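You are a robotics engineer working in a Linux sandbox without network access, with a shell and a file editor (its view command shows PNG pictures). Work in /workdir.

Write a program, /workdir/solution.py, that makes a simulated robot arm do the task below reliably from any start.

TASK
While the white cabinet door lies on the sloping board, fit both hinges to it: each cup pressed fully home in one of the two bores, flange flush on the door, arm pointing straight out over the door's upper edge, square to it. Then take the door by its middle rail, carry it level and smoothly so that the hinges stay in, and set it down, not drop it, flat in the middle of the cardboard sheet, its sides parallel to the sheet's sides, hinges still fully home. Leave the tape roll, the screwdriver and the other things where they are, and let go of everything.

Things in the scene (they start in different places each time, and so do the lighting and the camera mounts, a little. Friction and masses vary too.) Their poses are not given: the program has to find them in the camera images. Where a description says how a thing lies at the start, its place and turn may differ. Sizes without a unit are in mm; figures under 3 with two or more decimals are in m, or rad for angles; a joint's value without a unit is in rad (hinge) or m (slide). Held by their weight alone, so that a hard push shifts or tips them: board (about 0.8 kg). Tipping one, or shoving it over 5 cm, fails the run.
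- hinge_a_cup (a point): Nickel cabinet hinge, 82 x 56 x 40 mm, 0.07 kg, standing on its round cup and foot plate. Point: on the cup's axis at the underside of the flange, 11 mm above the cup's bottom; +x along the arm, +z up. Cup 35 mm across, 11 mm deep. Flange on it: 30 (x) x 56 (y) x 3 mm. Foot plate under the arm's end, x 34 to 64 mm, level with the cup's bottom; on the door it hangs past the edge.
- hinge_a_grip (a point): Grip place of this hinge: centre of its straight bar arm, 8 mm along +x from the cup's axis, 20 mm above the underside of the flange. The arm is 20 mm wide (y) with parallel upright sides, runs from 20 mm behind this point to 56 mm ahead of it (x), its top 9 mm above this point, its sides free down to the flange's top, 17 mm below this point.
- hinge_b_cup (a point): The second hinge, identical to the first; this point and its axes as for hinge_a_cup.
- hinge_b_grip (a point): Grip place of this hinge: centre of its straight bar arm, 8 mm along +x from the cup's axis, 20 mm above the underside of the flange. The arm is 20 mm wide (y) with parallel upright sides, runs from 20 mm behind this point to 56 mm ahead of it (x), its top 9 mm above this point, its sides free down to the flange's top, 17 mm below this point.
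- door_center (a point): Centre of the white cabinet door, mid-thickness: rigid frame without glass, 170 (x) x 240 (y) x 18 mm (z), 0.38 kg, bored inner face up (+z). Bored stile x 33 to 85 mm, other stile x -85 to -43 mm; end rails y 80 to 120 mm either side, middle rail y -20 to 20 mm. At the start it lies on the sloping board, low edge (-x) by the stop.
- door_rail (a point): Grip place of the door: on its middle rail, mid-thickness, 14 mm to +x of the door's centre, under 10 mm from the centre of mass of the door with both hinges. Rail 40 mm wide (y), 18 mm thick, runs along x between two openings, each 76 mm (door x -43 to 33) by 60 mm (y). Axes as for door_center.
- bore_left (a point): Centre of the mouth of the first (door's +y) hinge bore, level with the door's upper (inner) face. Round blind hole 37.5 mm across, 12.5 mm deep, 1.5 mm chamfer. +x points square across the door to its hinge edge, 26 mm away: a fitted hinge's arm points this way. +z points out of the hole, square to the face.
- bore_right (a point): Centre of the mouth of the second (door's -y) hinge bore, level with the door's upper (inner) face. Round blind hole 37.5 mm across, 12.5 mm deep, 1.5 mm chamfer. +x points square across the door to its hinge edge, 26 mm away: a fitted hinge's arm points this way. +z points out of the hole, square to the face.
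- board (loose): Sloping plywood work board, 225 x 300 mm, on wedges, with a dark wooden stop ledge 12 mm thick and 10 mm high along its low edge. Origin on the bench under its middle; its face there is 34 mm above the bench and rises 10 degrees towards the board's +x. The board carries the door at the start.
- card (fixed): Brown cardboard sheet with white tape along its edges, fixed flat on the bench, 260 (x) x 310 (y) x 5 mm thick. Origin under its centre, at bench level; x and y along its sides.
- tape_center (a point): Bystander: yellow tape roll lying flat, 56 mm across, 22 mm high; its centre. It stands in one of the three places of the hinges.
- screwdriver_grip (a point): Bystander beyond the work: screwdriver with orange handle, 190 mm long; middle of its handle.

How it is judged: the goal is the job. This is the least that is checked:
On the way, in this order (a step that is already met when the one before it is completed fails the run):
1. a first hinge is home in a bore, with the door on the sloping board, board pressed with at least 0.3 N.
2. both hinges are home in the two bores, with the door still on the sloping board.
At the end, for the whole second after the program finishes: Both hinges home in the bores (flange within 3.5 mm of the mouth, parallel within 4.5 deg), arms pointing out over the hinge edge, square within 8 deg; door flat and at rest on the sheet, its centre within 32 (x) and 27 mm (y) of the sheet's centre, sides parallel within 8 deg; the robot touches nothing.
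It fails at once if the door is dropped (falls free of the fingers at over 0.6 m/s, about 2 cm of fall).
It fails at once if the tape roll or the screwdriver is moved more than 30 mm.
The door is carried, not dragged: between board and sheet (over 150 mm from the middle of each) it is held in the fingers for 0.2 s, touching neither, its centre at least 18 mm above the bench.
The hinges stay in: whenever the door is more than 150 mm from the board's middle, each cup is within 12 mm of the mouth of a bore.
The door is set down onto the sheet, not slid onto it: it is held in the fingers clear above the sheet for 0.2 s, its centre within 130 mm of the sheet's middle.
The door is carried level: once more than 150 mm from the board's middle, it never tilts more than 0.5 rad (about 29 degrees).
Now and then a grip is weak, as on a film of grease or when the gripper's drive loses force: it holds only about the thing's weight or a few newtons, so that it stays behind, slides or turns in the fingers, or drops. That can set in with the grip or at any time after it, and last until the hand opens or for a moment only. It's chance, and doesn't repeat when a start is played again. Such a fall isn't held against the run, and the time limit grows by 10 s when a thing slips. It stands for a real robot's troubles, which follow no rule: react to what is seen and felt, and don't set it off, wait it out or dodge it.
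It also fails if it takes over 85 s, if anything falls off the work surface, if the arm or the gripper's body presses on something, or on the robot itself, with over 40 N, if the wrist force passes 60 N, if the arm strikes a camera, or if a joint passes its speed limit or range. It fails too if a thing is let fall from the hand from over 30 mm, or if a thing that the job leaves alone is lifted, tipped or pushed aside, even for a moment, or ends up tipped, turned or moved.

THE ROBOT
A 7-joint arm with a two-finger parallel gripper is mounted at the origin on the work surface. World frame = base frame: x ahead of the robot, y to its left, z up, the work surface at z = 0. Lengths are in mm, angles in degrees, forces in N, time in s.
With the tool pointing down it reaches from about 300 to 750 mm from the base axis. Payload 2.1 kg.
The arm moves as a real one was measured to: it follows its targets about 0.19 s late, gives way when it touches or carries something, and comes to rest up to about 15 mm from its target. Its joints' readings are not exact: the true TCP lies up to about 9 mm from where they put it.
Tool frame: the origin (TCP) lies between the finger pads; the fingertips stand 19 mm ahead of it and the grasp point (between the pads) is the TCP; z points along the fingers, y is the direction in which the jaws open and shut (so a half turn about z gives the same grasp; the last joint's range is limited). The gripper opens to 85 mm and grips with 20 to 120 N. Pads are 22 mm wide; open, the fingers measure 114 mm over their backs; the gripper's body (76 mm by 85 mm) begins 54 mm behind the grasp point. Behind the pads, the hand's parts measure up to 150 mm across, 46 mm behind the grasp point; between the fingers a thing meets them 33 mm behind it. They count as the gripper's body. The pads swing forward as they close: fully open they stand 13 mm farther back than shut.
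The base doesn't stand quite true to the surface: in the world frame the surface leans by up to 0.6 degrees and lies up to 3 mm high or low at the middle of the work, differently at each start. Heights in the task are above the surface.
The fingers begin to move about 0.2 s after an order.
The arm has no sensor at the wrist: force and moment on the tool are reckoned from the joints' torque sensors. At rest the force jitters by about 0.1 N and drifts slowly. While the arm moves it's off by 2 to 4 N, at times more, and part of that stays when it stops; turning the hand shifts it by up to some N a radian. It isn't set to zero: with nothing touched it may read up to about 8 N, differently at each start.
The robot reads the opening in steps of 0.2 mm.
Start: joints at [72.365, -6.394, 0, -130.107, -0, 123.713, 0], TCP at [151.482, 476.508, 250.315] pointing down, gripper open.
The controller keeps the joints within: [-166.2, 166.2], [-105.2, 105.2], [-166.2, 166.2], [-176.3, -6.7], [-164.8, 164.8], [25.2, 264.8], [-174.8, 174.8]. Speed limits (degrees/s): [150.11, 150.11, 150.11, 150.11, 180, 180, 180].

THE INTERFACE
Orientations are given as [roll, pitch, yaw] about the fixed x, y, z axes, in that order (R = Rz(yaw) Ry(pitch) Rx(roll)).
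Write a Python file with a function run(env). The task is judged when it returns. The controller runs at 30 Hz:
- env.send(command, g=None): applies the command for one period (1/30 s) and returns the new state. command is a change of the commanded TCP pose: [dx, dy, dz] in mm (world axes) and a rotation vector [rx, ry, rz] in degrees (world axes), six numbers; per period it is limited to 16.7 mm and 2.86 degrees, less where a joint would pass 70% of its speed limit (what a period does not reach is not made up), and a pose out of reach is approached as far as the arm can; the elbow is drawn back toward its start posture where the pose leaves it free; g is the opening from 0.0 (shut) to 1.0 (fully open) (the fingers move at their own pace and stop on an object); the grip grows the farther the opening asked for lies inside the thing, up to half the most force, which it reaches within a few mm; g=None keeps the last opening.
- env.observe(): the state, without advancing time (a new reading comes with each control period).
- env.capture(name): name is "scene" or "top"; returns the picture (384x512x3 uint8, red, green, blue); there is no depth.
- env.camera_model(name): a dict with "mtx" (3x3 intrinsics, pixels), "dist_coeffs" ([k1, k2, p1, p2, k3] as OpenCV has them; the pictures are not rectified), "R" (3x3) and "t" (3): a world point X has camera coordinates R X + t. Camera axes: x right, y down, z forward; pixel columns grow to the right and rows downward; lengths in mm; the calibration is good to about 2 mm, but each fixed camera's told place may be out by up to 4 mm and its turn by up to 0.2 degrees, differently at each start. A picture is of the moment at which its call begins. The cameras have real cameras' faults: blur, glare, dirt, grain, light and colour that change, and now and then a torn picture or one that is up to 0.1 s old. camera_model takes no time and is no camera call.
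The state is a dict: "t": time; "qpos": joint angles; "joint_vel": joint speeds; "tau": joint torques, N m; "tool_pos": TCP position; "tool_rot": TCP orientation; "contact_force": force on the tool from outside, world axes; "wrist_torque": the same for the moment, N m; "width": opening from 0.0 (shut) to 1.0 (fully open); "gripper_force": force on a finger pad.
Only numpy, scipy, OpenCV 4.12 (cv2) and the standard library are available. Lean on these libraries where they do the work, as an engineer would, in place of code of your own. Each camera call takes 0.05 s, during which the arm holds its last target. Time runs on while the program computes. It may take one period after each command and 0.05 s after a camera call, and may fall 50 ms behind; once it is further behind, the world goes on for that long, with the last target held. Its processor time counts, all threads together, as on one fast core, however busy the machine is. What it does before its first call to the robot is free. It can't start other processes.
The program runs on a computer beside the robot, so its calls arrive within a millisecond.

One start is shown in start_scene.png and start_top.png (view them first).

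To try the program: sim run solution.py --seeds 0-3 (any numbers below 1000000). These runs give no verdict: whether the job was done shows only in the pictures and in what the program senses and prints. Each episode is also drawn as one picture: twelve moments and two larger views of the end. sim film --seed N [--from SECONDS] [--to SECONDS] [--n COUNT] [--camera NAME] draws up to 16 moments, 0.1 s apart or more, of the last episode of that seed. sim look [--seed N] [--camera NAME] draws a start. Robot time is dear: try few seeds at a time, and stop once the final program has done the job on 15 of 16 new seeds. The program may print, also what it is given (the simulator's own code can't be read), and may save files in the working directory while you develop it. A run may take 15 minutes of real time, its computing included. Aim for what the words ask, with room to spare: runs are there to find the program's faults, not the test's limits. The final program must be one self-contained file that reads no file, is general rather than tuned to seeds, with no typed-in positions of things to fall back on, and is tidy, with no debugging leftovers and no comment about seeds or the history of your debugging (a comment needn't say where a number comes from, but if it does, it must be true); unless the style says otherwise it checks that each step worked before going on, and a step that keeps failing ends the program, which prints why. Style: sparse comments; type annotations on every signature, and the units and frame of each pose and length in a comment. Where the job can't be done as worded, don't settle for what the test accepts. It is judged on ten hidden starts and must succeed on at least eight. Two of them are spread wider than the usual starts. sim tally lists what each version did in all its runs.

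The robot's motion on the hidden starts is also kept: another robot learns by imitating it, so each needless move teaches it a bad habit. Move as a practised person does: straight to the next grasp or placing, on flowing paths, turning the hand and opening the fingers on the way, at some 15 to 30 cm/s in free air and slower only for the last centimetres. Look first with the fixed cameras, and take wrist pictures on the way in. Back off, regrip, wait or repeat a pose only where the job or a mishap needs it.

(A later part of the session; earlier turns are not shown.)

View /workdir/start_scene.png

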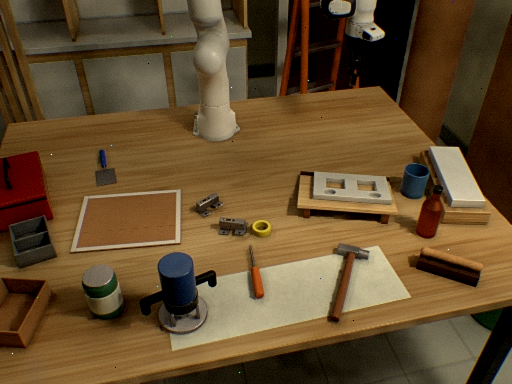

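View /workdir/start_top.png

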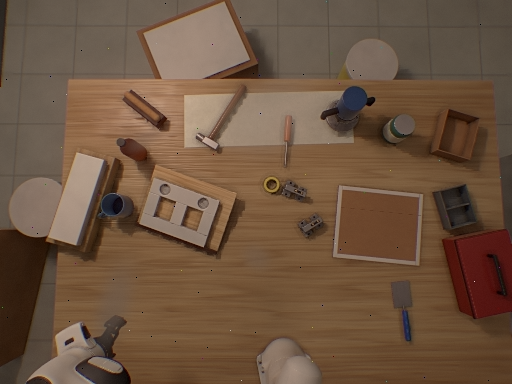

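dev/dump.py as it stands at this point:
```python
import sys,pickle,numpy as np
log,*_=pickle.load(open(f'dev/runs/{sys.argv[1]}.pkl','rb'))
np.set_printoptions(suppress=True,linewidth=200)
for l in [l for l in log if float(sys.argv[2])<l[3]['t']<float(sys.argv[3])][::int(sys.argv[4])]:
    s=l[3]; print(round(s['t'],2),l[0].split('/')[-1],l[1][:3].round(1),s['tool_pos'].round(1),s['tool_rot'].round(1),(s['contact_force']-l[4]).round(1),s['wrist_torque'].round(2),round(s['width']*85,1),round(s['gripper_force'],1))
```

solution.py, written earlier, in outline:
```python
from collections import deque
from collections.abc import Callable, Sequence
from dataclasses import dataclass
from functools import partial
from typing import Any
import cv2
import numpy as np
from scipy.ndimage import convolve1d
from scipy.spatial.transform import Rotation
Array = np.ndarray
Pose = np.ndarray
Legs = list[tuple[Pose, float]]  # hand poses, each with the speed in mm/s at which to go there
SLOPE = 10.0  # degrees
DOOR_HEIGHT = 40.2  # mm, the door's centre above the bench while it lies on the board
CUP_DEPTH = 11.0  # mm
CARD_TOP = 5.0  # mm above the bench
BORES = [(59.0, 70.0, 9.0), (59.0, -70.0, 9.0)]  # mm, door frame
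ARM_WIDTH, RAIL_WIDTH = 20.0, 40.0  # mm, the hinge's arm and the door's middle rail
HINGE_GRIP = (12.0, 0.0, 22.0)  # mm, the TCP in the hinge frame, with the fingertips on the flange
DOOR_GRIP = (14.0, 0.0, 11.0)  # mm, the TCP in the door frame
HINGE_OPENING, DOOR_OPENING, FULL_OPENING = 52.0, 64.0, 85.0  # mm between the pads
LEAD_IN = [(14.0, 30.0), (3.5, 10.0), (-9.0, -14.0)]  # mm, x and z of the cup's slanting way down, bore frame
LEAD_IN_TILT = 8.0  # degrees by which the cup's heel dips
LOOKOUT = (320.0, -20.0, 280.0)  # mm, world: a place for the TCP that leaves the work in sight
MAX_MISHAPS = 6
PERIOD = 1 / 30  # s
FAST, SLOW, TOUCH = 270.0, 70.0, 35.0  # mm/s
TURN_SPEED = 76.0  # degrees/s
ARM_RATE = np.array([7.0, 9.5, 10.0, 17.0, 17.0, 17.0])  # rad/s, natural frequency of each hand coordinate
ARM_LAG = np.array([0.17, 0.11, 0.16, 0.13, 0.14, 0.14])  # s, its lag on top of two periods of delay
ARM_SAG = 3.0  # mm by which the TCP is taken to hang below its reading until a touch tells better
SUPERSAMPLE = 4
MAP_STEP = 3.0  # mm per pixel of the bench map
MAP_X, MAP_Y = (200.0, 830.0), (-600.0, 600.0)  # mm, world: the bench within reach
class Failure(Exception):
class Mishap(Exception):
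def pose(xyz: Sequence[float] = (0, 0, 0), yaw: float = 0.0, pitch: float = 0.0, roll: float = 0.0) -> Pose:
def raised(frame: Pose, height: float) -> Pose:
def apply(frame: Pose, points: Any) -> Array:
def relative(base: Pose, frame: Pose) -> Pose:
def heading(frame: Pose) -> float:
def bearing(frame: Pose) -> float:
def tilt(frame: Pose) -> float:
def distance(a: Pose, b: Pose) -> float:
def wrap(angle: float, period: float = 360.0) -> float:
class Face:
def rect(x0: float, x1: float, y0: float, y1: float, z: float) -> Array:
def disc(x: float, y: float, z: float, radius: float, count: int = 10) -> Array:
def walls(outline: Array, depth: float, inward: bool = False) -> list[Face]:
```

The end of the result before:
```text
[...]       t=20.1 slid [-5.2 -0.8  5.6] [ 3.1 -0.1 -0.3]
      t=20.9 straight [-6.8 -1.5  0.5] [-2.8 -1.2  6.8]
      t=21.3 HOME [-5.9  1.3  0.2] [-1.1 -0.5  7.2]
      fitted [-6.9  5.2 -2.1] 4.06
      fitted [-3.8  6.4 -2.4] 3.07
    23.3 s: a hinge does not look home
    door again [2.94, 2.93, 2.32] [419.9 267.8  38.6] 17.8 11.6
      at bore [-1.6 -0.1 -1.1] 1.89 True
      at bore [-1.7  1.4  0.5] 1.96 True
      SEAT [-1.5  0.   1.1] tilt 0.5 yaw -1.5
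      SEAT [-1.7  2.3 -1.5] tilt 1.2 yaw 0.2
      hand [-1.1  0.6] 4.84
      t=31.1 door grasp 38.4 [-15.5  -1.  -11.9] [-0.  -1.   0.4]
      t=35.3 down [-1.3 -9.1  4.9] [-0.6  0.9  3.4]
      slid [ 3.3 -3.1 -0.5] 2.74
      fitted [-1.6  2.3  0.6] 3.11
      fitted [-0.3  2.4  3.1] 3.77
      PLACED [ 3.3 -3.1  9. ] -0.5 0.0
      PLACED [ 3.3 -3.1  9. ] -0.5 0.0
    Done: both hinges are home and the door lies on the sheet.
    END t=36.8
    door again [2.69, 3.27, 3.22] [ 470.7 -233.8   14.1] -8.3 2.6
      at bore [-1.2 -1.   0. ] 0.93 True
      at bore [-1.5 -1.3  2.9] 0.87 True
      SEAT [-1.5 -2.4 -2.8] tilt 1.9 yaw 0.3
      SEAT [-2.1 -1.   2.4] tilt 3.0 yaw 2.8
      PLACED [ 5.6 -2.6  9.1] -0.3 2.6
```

```bash
cd /workdir; cat > dev/exit.py <<'E'
import sys,pickle; sys.path[:0]=['.']
from solution import *
for k in sys.argv[1:]:
    log,*_=pickle.load(open(f'dev/runs/{k}.pkl','rb'))
    H=lambda l:pose(l[3]['tool_pos'],*l[3]['tool_rot'][::-1])@pose(roll=180)
    for i in range(1,len(log)):
        if 'seat_h' in log[i-1][0] and 'seat_h' not in log[i][0]:
            print(k,'t',round(log[i][3]['t'],1))
            for j in list(range(i-15,i+30,3)):
                r=relative(H(log[i-1]),H(log[j])); s=log[j][3]
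                print('   ',j-i,r[:3,3].round(1),round(heading(r),1),round(s['width']*85),round(s['gripper_force'],1))
            break
E
python dev/exit.py 8 6; python dev/dump.py 8 17 19.5 3; python dev/p3.py 8 0 37
```

View /workdir/dev/b.png

```text
8 t 12.3
    -15 [-0.7 -1.1  1.9] -0.8 19 60.6
    -12 [ 0. -1.  1.] -0.5 19 60.9
    -9 [ 0.4 -0.8  0.7] -0.3 19 61.0
    -6 [ 0.3 -0.9  0.3] -0.2 22 3.3
    -3 [ 0.1 -0.  -0. ] -0.0 27 3.5
    0 [-0. -0. -0.] 0.0 27 3.5
    3 [0.1 0.1 0.2] -0.0 27 1.2
    6 [-0.3 -0.   0.1] -0.0 31 0.0
    9 [-1.7 -1.2 -1.1] -0.1 45 0.0
    12 [-2.1 -1.7 -0.7] -0.1 52 0.0
    15 [-1.  -2.3  4.5] 0.1 52 0.0
    18 [ 1.9 -3.3 16.9] 1.4 52 0.0
    21 [ 7.4 -7.2 32.2] 4.7 52 0.0
    24 [ 16.5 -19.1  43.5] 10.0 52 0.0
    27 [ 27.9 -40.2  47.2] 16.6 52 0.0
6 t 11.9
    -15 [-0.4 -0.7  1.4] -0.4 19 59.7
    -12 [ 0.2 -0.6  0.8] -0.3 19 60.1
    -9 [ 0.5 -0.6  0.7] -0.2 19 60.0
    -6 [ 0.3 -0.8  0.4] -0.1 22 1.9
    -3 [-0.  0.  0.] -0.0 27 3.3
    0 [ 0. -0. -0.] -0.0 27 3.3
    3 [0.3 0.2 0.2] -0.0 27 0.9
    6 [0.2 0.2 0.2] -0.0 31 0.0
    9 [-0.  -0.  -0.3] -0.0 45 0.0
    12 [0.3 0.1 0.4] -0.0 52 0.0
    15 [ 1.5 -0.1  5.7] 0.1 52 0.0
    18 [ 4.2 -1.9 17.6] 1.3 52 0.0
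    21 [10.2 -7.9 32.1] 4.3 52 0.0
    24 [ 20.7 -22.4  42.4] 9.2 52 0.0
    27 [ 34.1 -46.4  45.2] 15.2 52 0.0
17.02 close [702.  -74.7  23.6] [702.4 -74.8  35.2] [-179.9    0.2  147.7] [-1.8 -0.4  5.3] [-0.48  0.31  0.48] 34.0 3.4
17.12 close [702.  -74.7  23.6] [702.3 -74.8  35.1] [-179.9    0.2  147.6] [-1.9 -0.   6.8] [-0.49  0.37  0.5 ] 34.0 4.1
17.22 close [702.  -74.7  23.6] [703.2 -75.6  36. ] [180.    0.4 147.5] [-1.6  0.9  6.2] [-0.2   0.16  0.45] 23.3 5.2
17.32 close [702.  -74.7  23.6] [704.  -74.4  36.4] [179.8   0.5 147.4] [-0.9 -0.4  1.4] [-0.32  0.06  0.44] 19.3 36.2
17.42 press [702.  -74.7  23.6] [704.  -74.4  36.4] [179.9   0.5 147.5] [-1.3 -0.3  5.6] [-0.36  0.26  0.46] 18.9 59.3
17.52 move [704.  -74.4  36.8] [704.1 -74.4  36.5] [179.8   0.5 147.5] [-0.1 -0.1  0.7] [-0.37 -0.15  0.46] 18.9 60.5
17.62 descen [704.  -74.4  38.5] [704.  -74.5  36.5] [179.8   0.4 147.6] [ 0.2  0.  -0.9] [-0.28 -0.24  0.46] 19.9 7.3
17.72 descen [704.  -74.4  37.2] [704.  -74.5  36.4] [179.8   0.4 147.7] [-0.4  0.1 -0.1] [-0.31 -0.11  0.44] 19.9 4.7
17.82 descen [704.  -74.4  33.3] [703.9 -74.4  36.4] [179.8   0.4 147.7] [-0.2  0.   0.7] [-0.31 -0.14  0.44] 19.9 4.6
17.92 descen [704.  -74.4  28.8] [703.9 -74.4  36.3] [179.8   0.4 147.7] [ 0.4 -0.2  1.5] [-0.32 -0.21  0.47] 19.9 4.7
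18.02 descen [704.  -74.4  24.4] [703.9 -74.4  36.2] [179.9   0.4 147.7] [0.5 0.1 2.1] [-0.36 -0.27  0.49] 19.9 4.9
18.12 descen [704.  -74.4  21.8] [703.8 -74.3  36.1] [179.9   0.4 147.7] [0.1 0.  3.6] [-0.34 -0.18  0.49] 20.1 6.0
18.22 press [704.  -74.4  21.5] [703.9 -74.3  36. ] [179.9   0.5 147.6] [-0.5  0.3  5.2] [-0.34  0.04  0.49] 20.1 7.1
18.32 press [704.  -74.4  21.5] [703.9 -74.3  36. ] [179.9   0.5 147.6] [-0.6  0.3  5.8] [-0.35  0.09  0.51] 20.1 7.6
18.42 press [704.  -74.4  21.5] [704.4 -73.6  35.7] [179.8   0.5 147.5] [1.6 1.2 2.4] [-0.03 -0.37  0.55] 28.3 4.5
18.52 press [704.  -74.4  21.5] [704.9 -72.4  35.2] [179.7   0.6 147.5] [ 0.8 -0.2  4.9] [-0.39 -0.16  0.52] 34.0 5.5
18.62 move [704.9 -72.4  35.5] [705.  -72.5  35.3] [179.7   0.6 147.5] [0.7 0.5 3.3] [-0.14 -0.19  0.51] 34.0 5.3
18.72 move [704.8 -72.5  37.9] [705.  -72.4  35.4] [179.7   0.6 147.4] [0.7 0.2 0.6] [-0.14 -0.22  0.53] 34.0 4.4
18.82 move [704.6 -72.7  44.2] [704.2 -72.5  33.9] [179.8   0.5 147.4] [ 0.1 -0.  -3.9] [-0.23 -0.28  0.47] 47.2 1.2
18.92 move [704.3 -73.2  54.4] [703.8 -72.8  33.1] [179.8   0.4 147.4] [-0.2  0.8 -1.2] [-0.22 -0.32  0.47] 52.0 3.0
19.02 move [704.  -73.6  65.6] [703.9 -73.3  33.4] [179.9   0.5 147.3] [-0.6 -0.2 -5.9] [-0.29 -0.14  0.49] 52.0 0.0
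19.12 move [703.7 -74.   74.4] [704.6 -74.9  36.2] [179.9   0.7 147.3] [-0.3 -1.2 -4.9] [-0.29 -0.14  0.47] 52.0 0.0
19.22 move [703.6 -74.2  79. ] [705.3 -76.3  44.4] [179.9   0.8 147.3] [-0.8 -0.1 -3.5] [-0.26 -0.12  0.43] 52.0 0.0
19.32 move [703.5 -74.2  80.3] [705.8 -76.8  56.7] [179.9   0.8 147.3] [ 0.6  0.3 -1.2] [-0.3  -0.15  0.54] 52.0 0.0
19.42 settle [703.5 -74.2  80.4] [706.2 -76.7  68.8] [179.8   0.8 147.3] [ 0.2 -0.4  0.7] [-0.41 -0.2   0.52] 52.0 0.0
```

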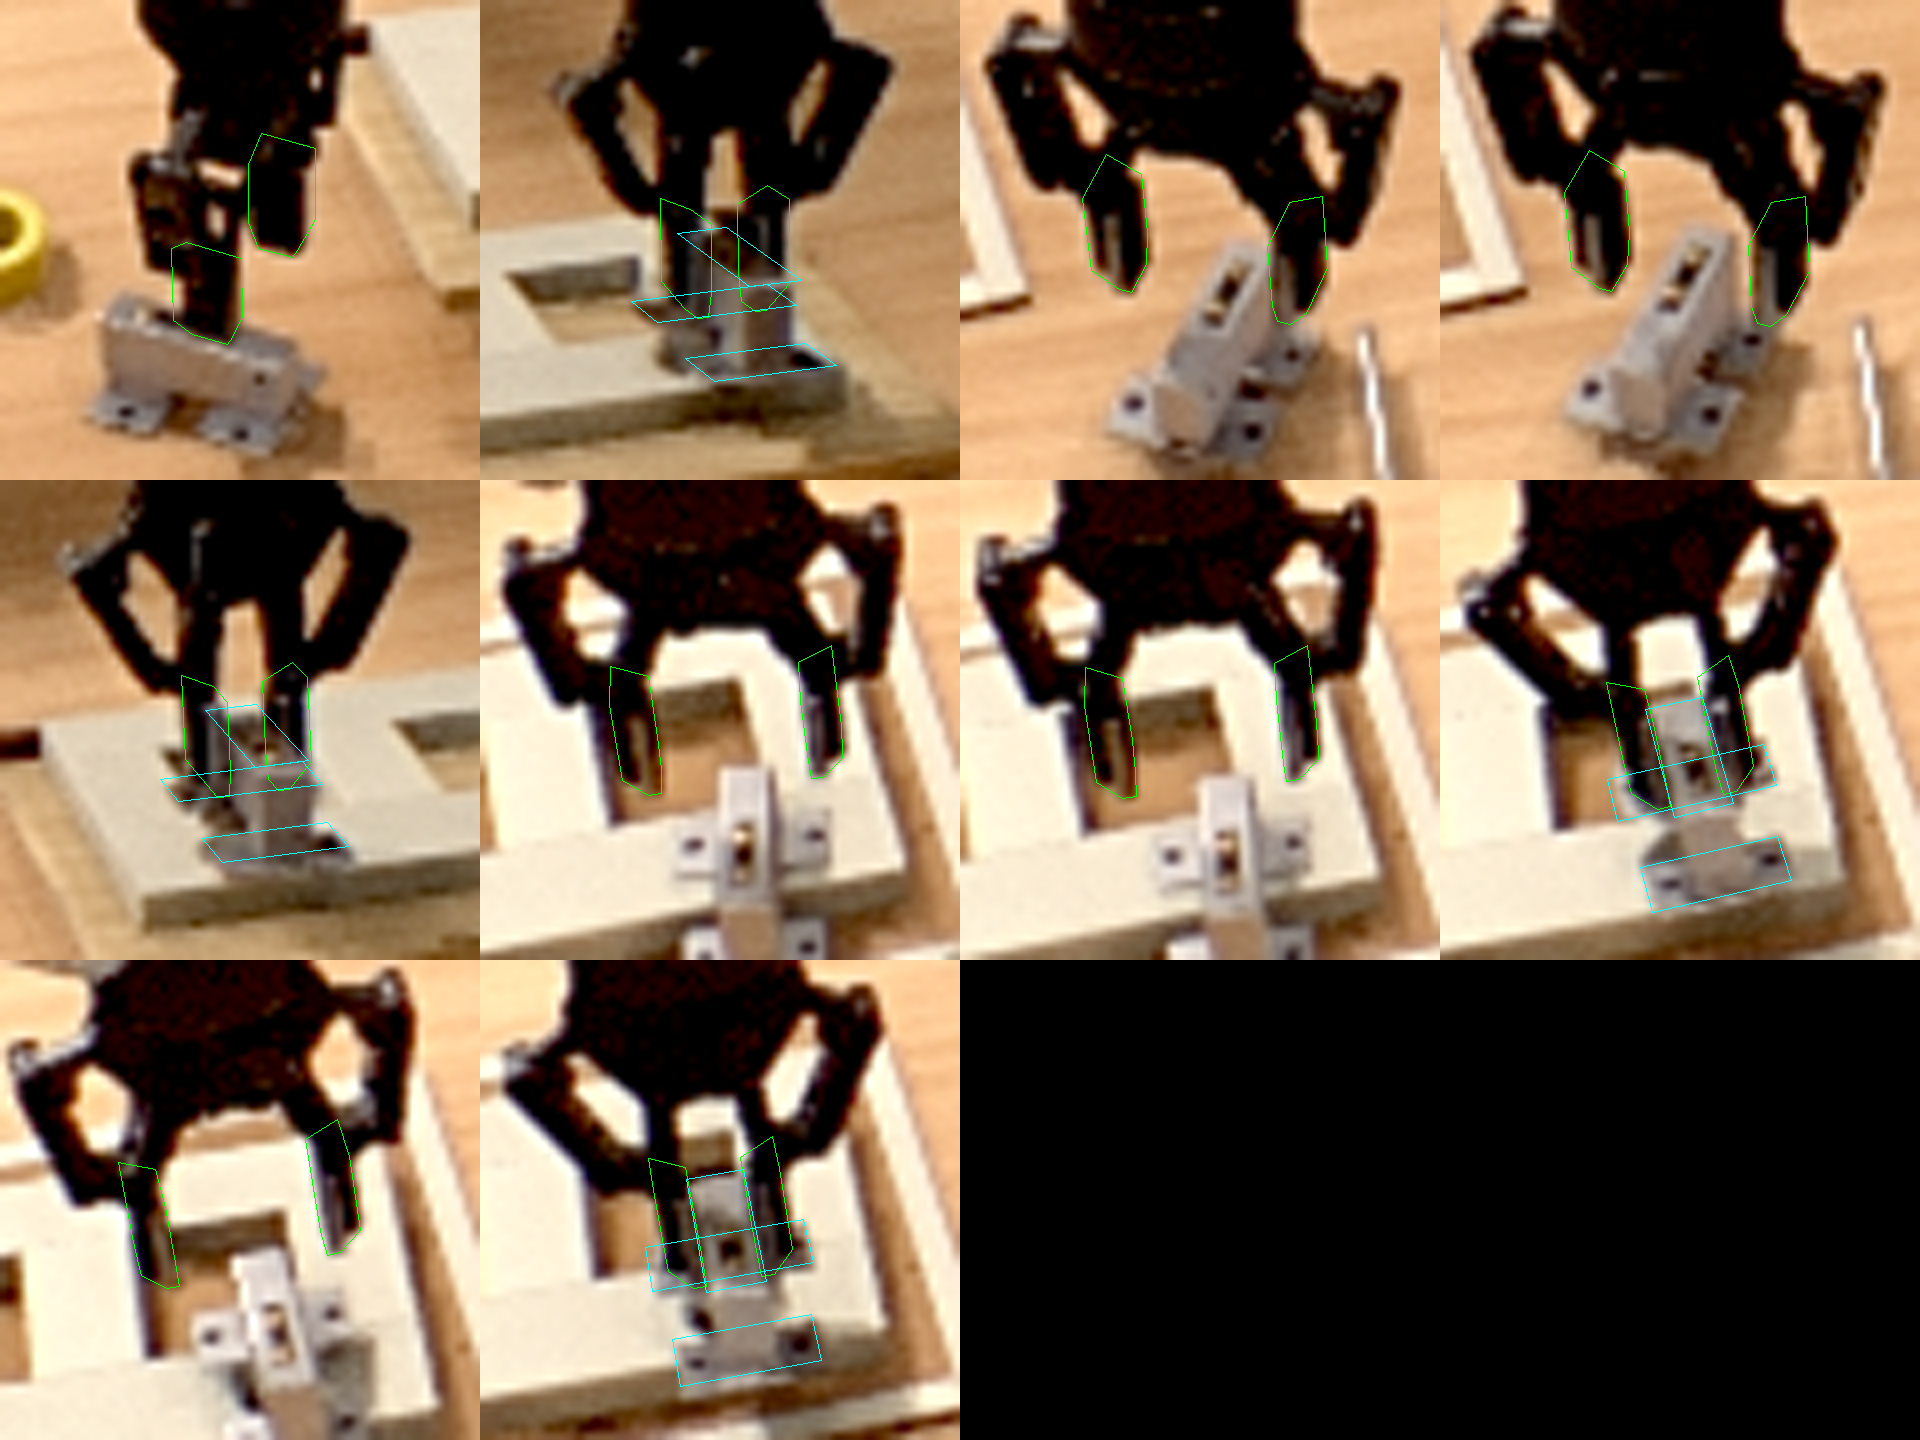

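```bash
cd /workdir; cat > dev/t4.py <<'E'
import sys,pickle,time; sys.path[:0]=['.']
import solution
from solution import *
solution.print=lambda *a:None
for k in sys.argv[1:]:
    log,pics,looks,cm=pickle.load(open(f'dev/runs/{k}.pkl','rb'))
    class Env:
        def __init__(s,P): s.P=P
        def camera_model(s,n): return cm[n]
        def capture(s,n): return s.P.pop(0)[2]
    e=Eyes(Env(pics[:6])); D=e.door_on_board()
    for n,st,p in pics[5:-8]:
        if n!='scene' or st['t']>32 or st['tool_pos'][1]<100: continue
        H=pose(st['tool_pos']+(-4,5,-4),*st['tool_rot'][::-1])@pose(roll=180)
        p=p.astype('f4'); out=[]; t=time.process_time()
        for mask in (0,1):
            pa=Patch(e.scene,p,DOOR,D,0)
            if mask:
                hide=np.zeros(p.shape[:2],'u1')
                for P in [apply(H,np.vstack([f.outlines[0] for s in (1,-1) for f in half_hand(st['width']*85,s)]))]+[apply(T,HINGE.points) for T in [D@pose(b) for b in BORES]+[H@pose((-12,0,-22))]]:
                    h=cv2.convexHull(e.scene.project(P).round().astype('i4')); cv2.fillConvexPoly(hide,h,1)
                pa.used&=cv2.dilate(hide,np.ones((3,3)))[pa.window].ravel()==0
            f=fit([pa],partial(slid_from,D),np.zeros(3),(2,1.5,1),6); out.append((f.params.round(1),round(f.score,1)))
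        print(k,round(st['t'],1),round(st['width']*85),*out,round(time.process_time()-t,2))
E
OPENBLAS_NUM_THREADS=1 python dev/t4.py 4 6 7 8 9 10 11
```

```text
4 0.2 85 (array([ 0.1, -0.1,  0.2]), 4.5) (array([0.5, 0. , 0.4]), 4.5) 0.1
4 8.7 19 (array([-0. , -0. ,  0.1]), 3.5) (array([ 0.8, -0.2,  0.1]), 4.5) 0.06
4 20.6 19 (array([-1.4, -1.9, -0.2]), 2.2) (array([-1.4, -1.2,  0.2]), 4.4) 0.11
4 27.2 64 (array([-1.3, -2.4, -0.1]), 1.7) (array([-0.5, -2.3,  0.3]), 4.1) 0.12
6 0.2 85 (array([-0.1, -0. ,  0.1]), 4.2) (array([ 0.1, -0.1,  0. ]), 4.1) 0.04
6 9.1 19 (array([-0. , -0. ,  0.1]), 3.1) (array([-0.6, -0.1,  0.3]), 4.9) 0.1
6 24.5 64 (array([-1.1, -0.7,  0.1]), 2.2) (array([-2.4, -0.8,  0.3]), 5.0) 0.08
7 0.2 85 (array([0.8, 0.2, 0. ]), 4.4) (array([ 2.1, -0.1,  0. ]), 4.7) 0.08
7 9.0 19 (array([-0. , -0.3,  0.2]), 3.0) (array([ 0.6, -0.4,  0.3]), 3.8) 0.06
7 19.7 19 (array([-0.2, -1.2, -0.1]), 1.8) (array([-0. , -0.9,  0.1]), 3.6) 0.07
7 24.5 64 (array([-0.4, -1.1,  0. ]), 1.7) (array([ 0.1, -1.2,  0.1]), 4.2) 0.12
8 0.2 85 (array([0.1, 0.1, 0. ]), 5.5) (array([1.5, 0. , 0.1]), 5.5) 0.06
8 9.7 19 (array([ 0.6,  0.4, -0.4]), 3.3) (array([ 1.7,  0.5, -0.2]), 5.4) 0.12
8 25.3 19 (array([-1.3,  0.1, -0. ]), 2.6) (array([ 0.1, -0.7, -0.2]), 5.1) 0.11
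8 30.7 64 (array([-1.8, -1.1, -0.4]), 2.1) (array([-1.7, -2.4, -0.5]), 4.7) 0.11
9 0.2 85 (array([ 0.2, -0.2,  0.1]), 5.4) (array([ 0.2, -0.3,  0.1]), 5.5) 0.09
9 8.7 19 (array([-0. , -0.5,  1. ]), 3.1) (array([ 1.3, -0.1, -0.2]), 4.2) 0.13
9 18.8 19 (array([ 0.5, -2.4, -0.1]), 2.3) (array([ 0.2, -2.2, -0. ]), 4.8) 0.08
9 23.6 64 (array([-4.4, -2.3, -1.3]), 1.9) (array([-4. , -1.9, -0.3]), 3.9) 0.13
10 0.2 85 (array([-0.3,  0.2,  0.3]), 4.0) (array([ 0.7, -0.2,  0.3]), 3.8) 0.08
10 8.4 19 (array([-0.3, -0.5,  0.6]), 2.9) (array([0.6, 0.7, 0.4]), 4.0) 0.14
10 18.5 19 (array([-2.5, -0.7,  0.2]), 1.9) (array([-1.6, -0.9,  0.3]), 5.0) 0.11
10 23.3 64 (array([-4.5, -1.6, -1. ]), 1.6) (array([-4.1, -1.3, -0.3]), 3.4) 0.15
11 0.2 85 (array([-0.1, -0.1,  0. ]), 3.4) (array([ 0.8, -0.2,  0. ]), 3.7) 0.05
11 8.8 19 (array([-0. , -0.1,  0.2]), 3.0) (array([ 0.9, -0.1,  0.1]), 3.6) 0.08
11 18.4 19 (array([-1.1, -1.8,  0.3]), 1.7) (array([-1.1, -2.3,  0.5]), 3.9) 0.14
11 23.3 64 (array([-5.1, -1.3, -1.2]), 1.7) (array([-6.4, -1.8, -0. ]), 4.1) 0.14
11 29.5 64 (array([-5.5, -1.7, -0.2]), 1.9) (array([-4.3, -1.6,  0.4]), 3.9) 0.15
```

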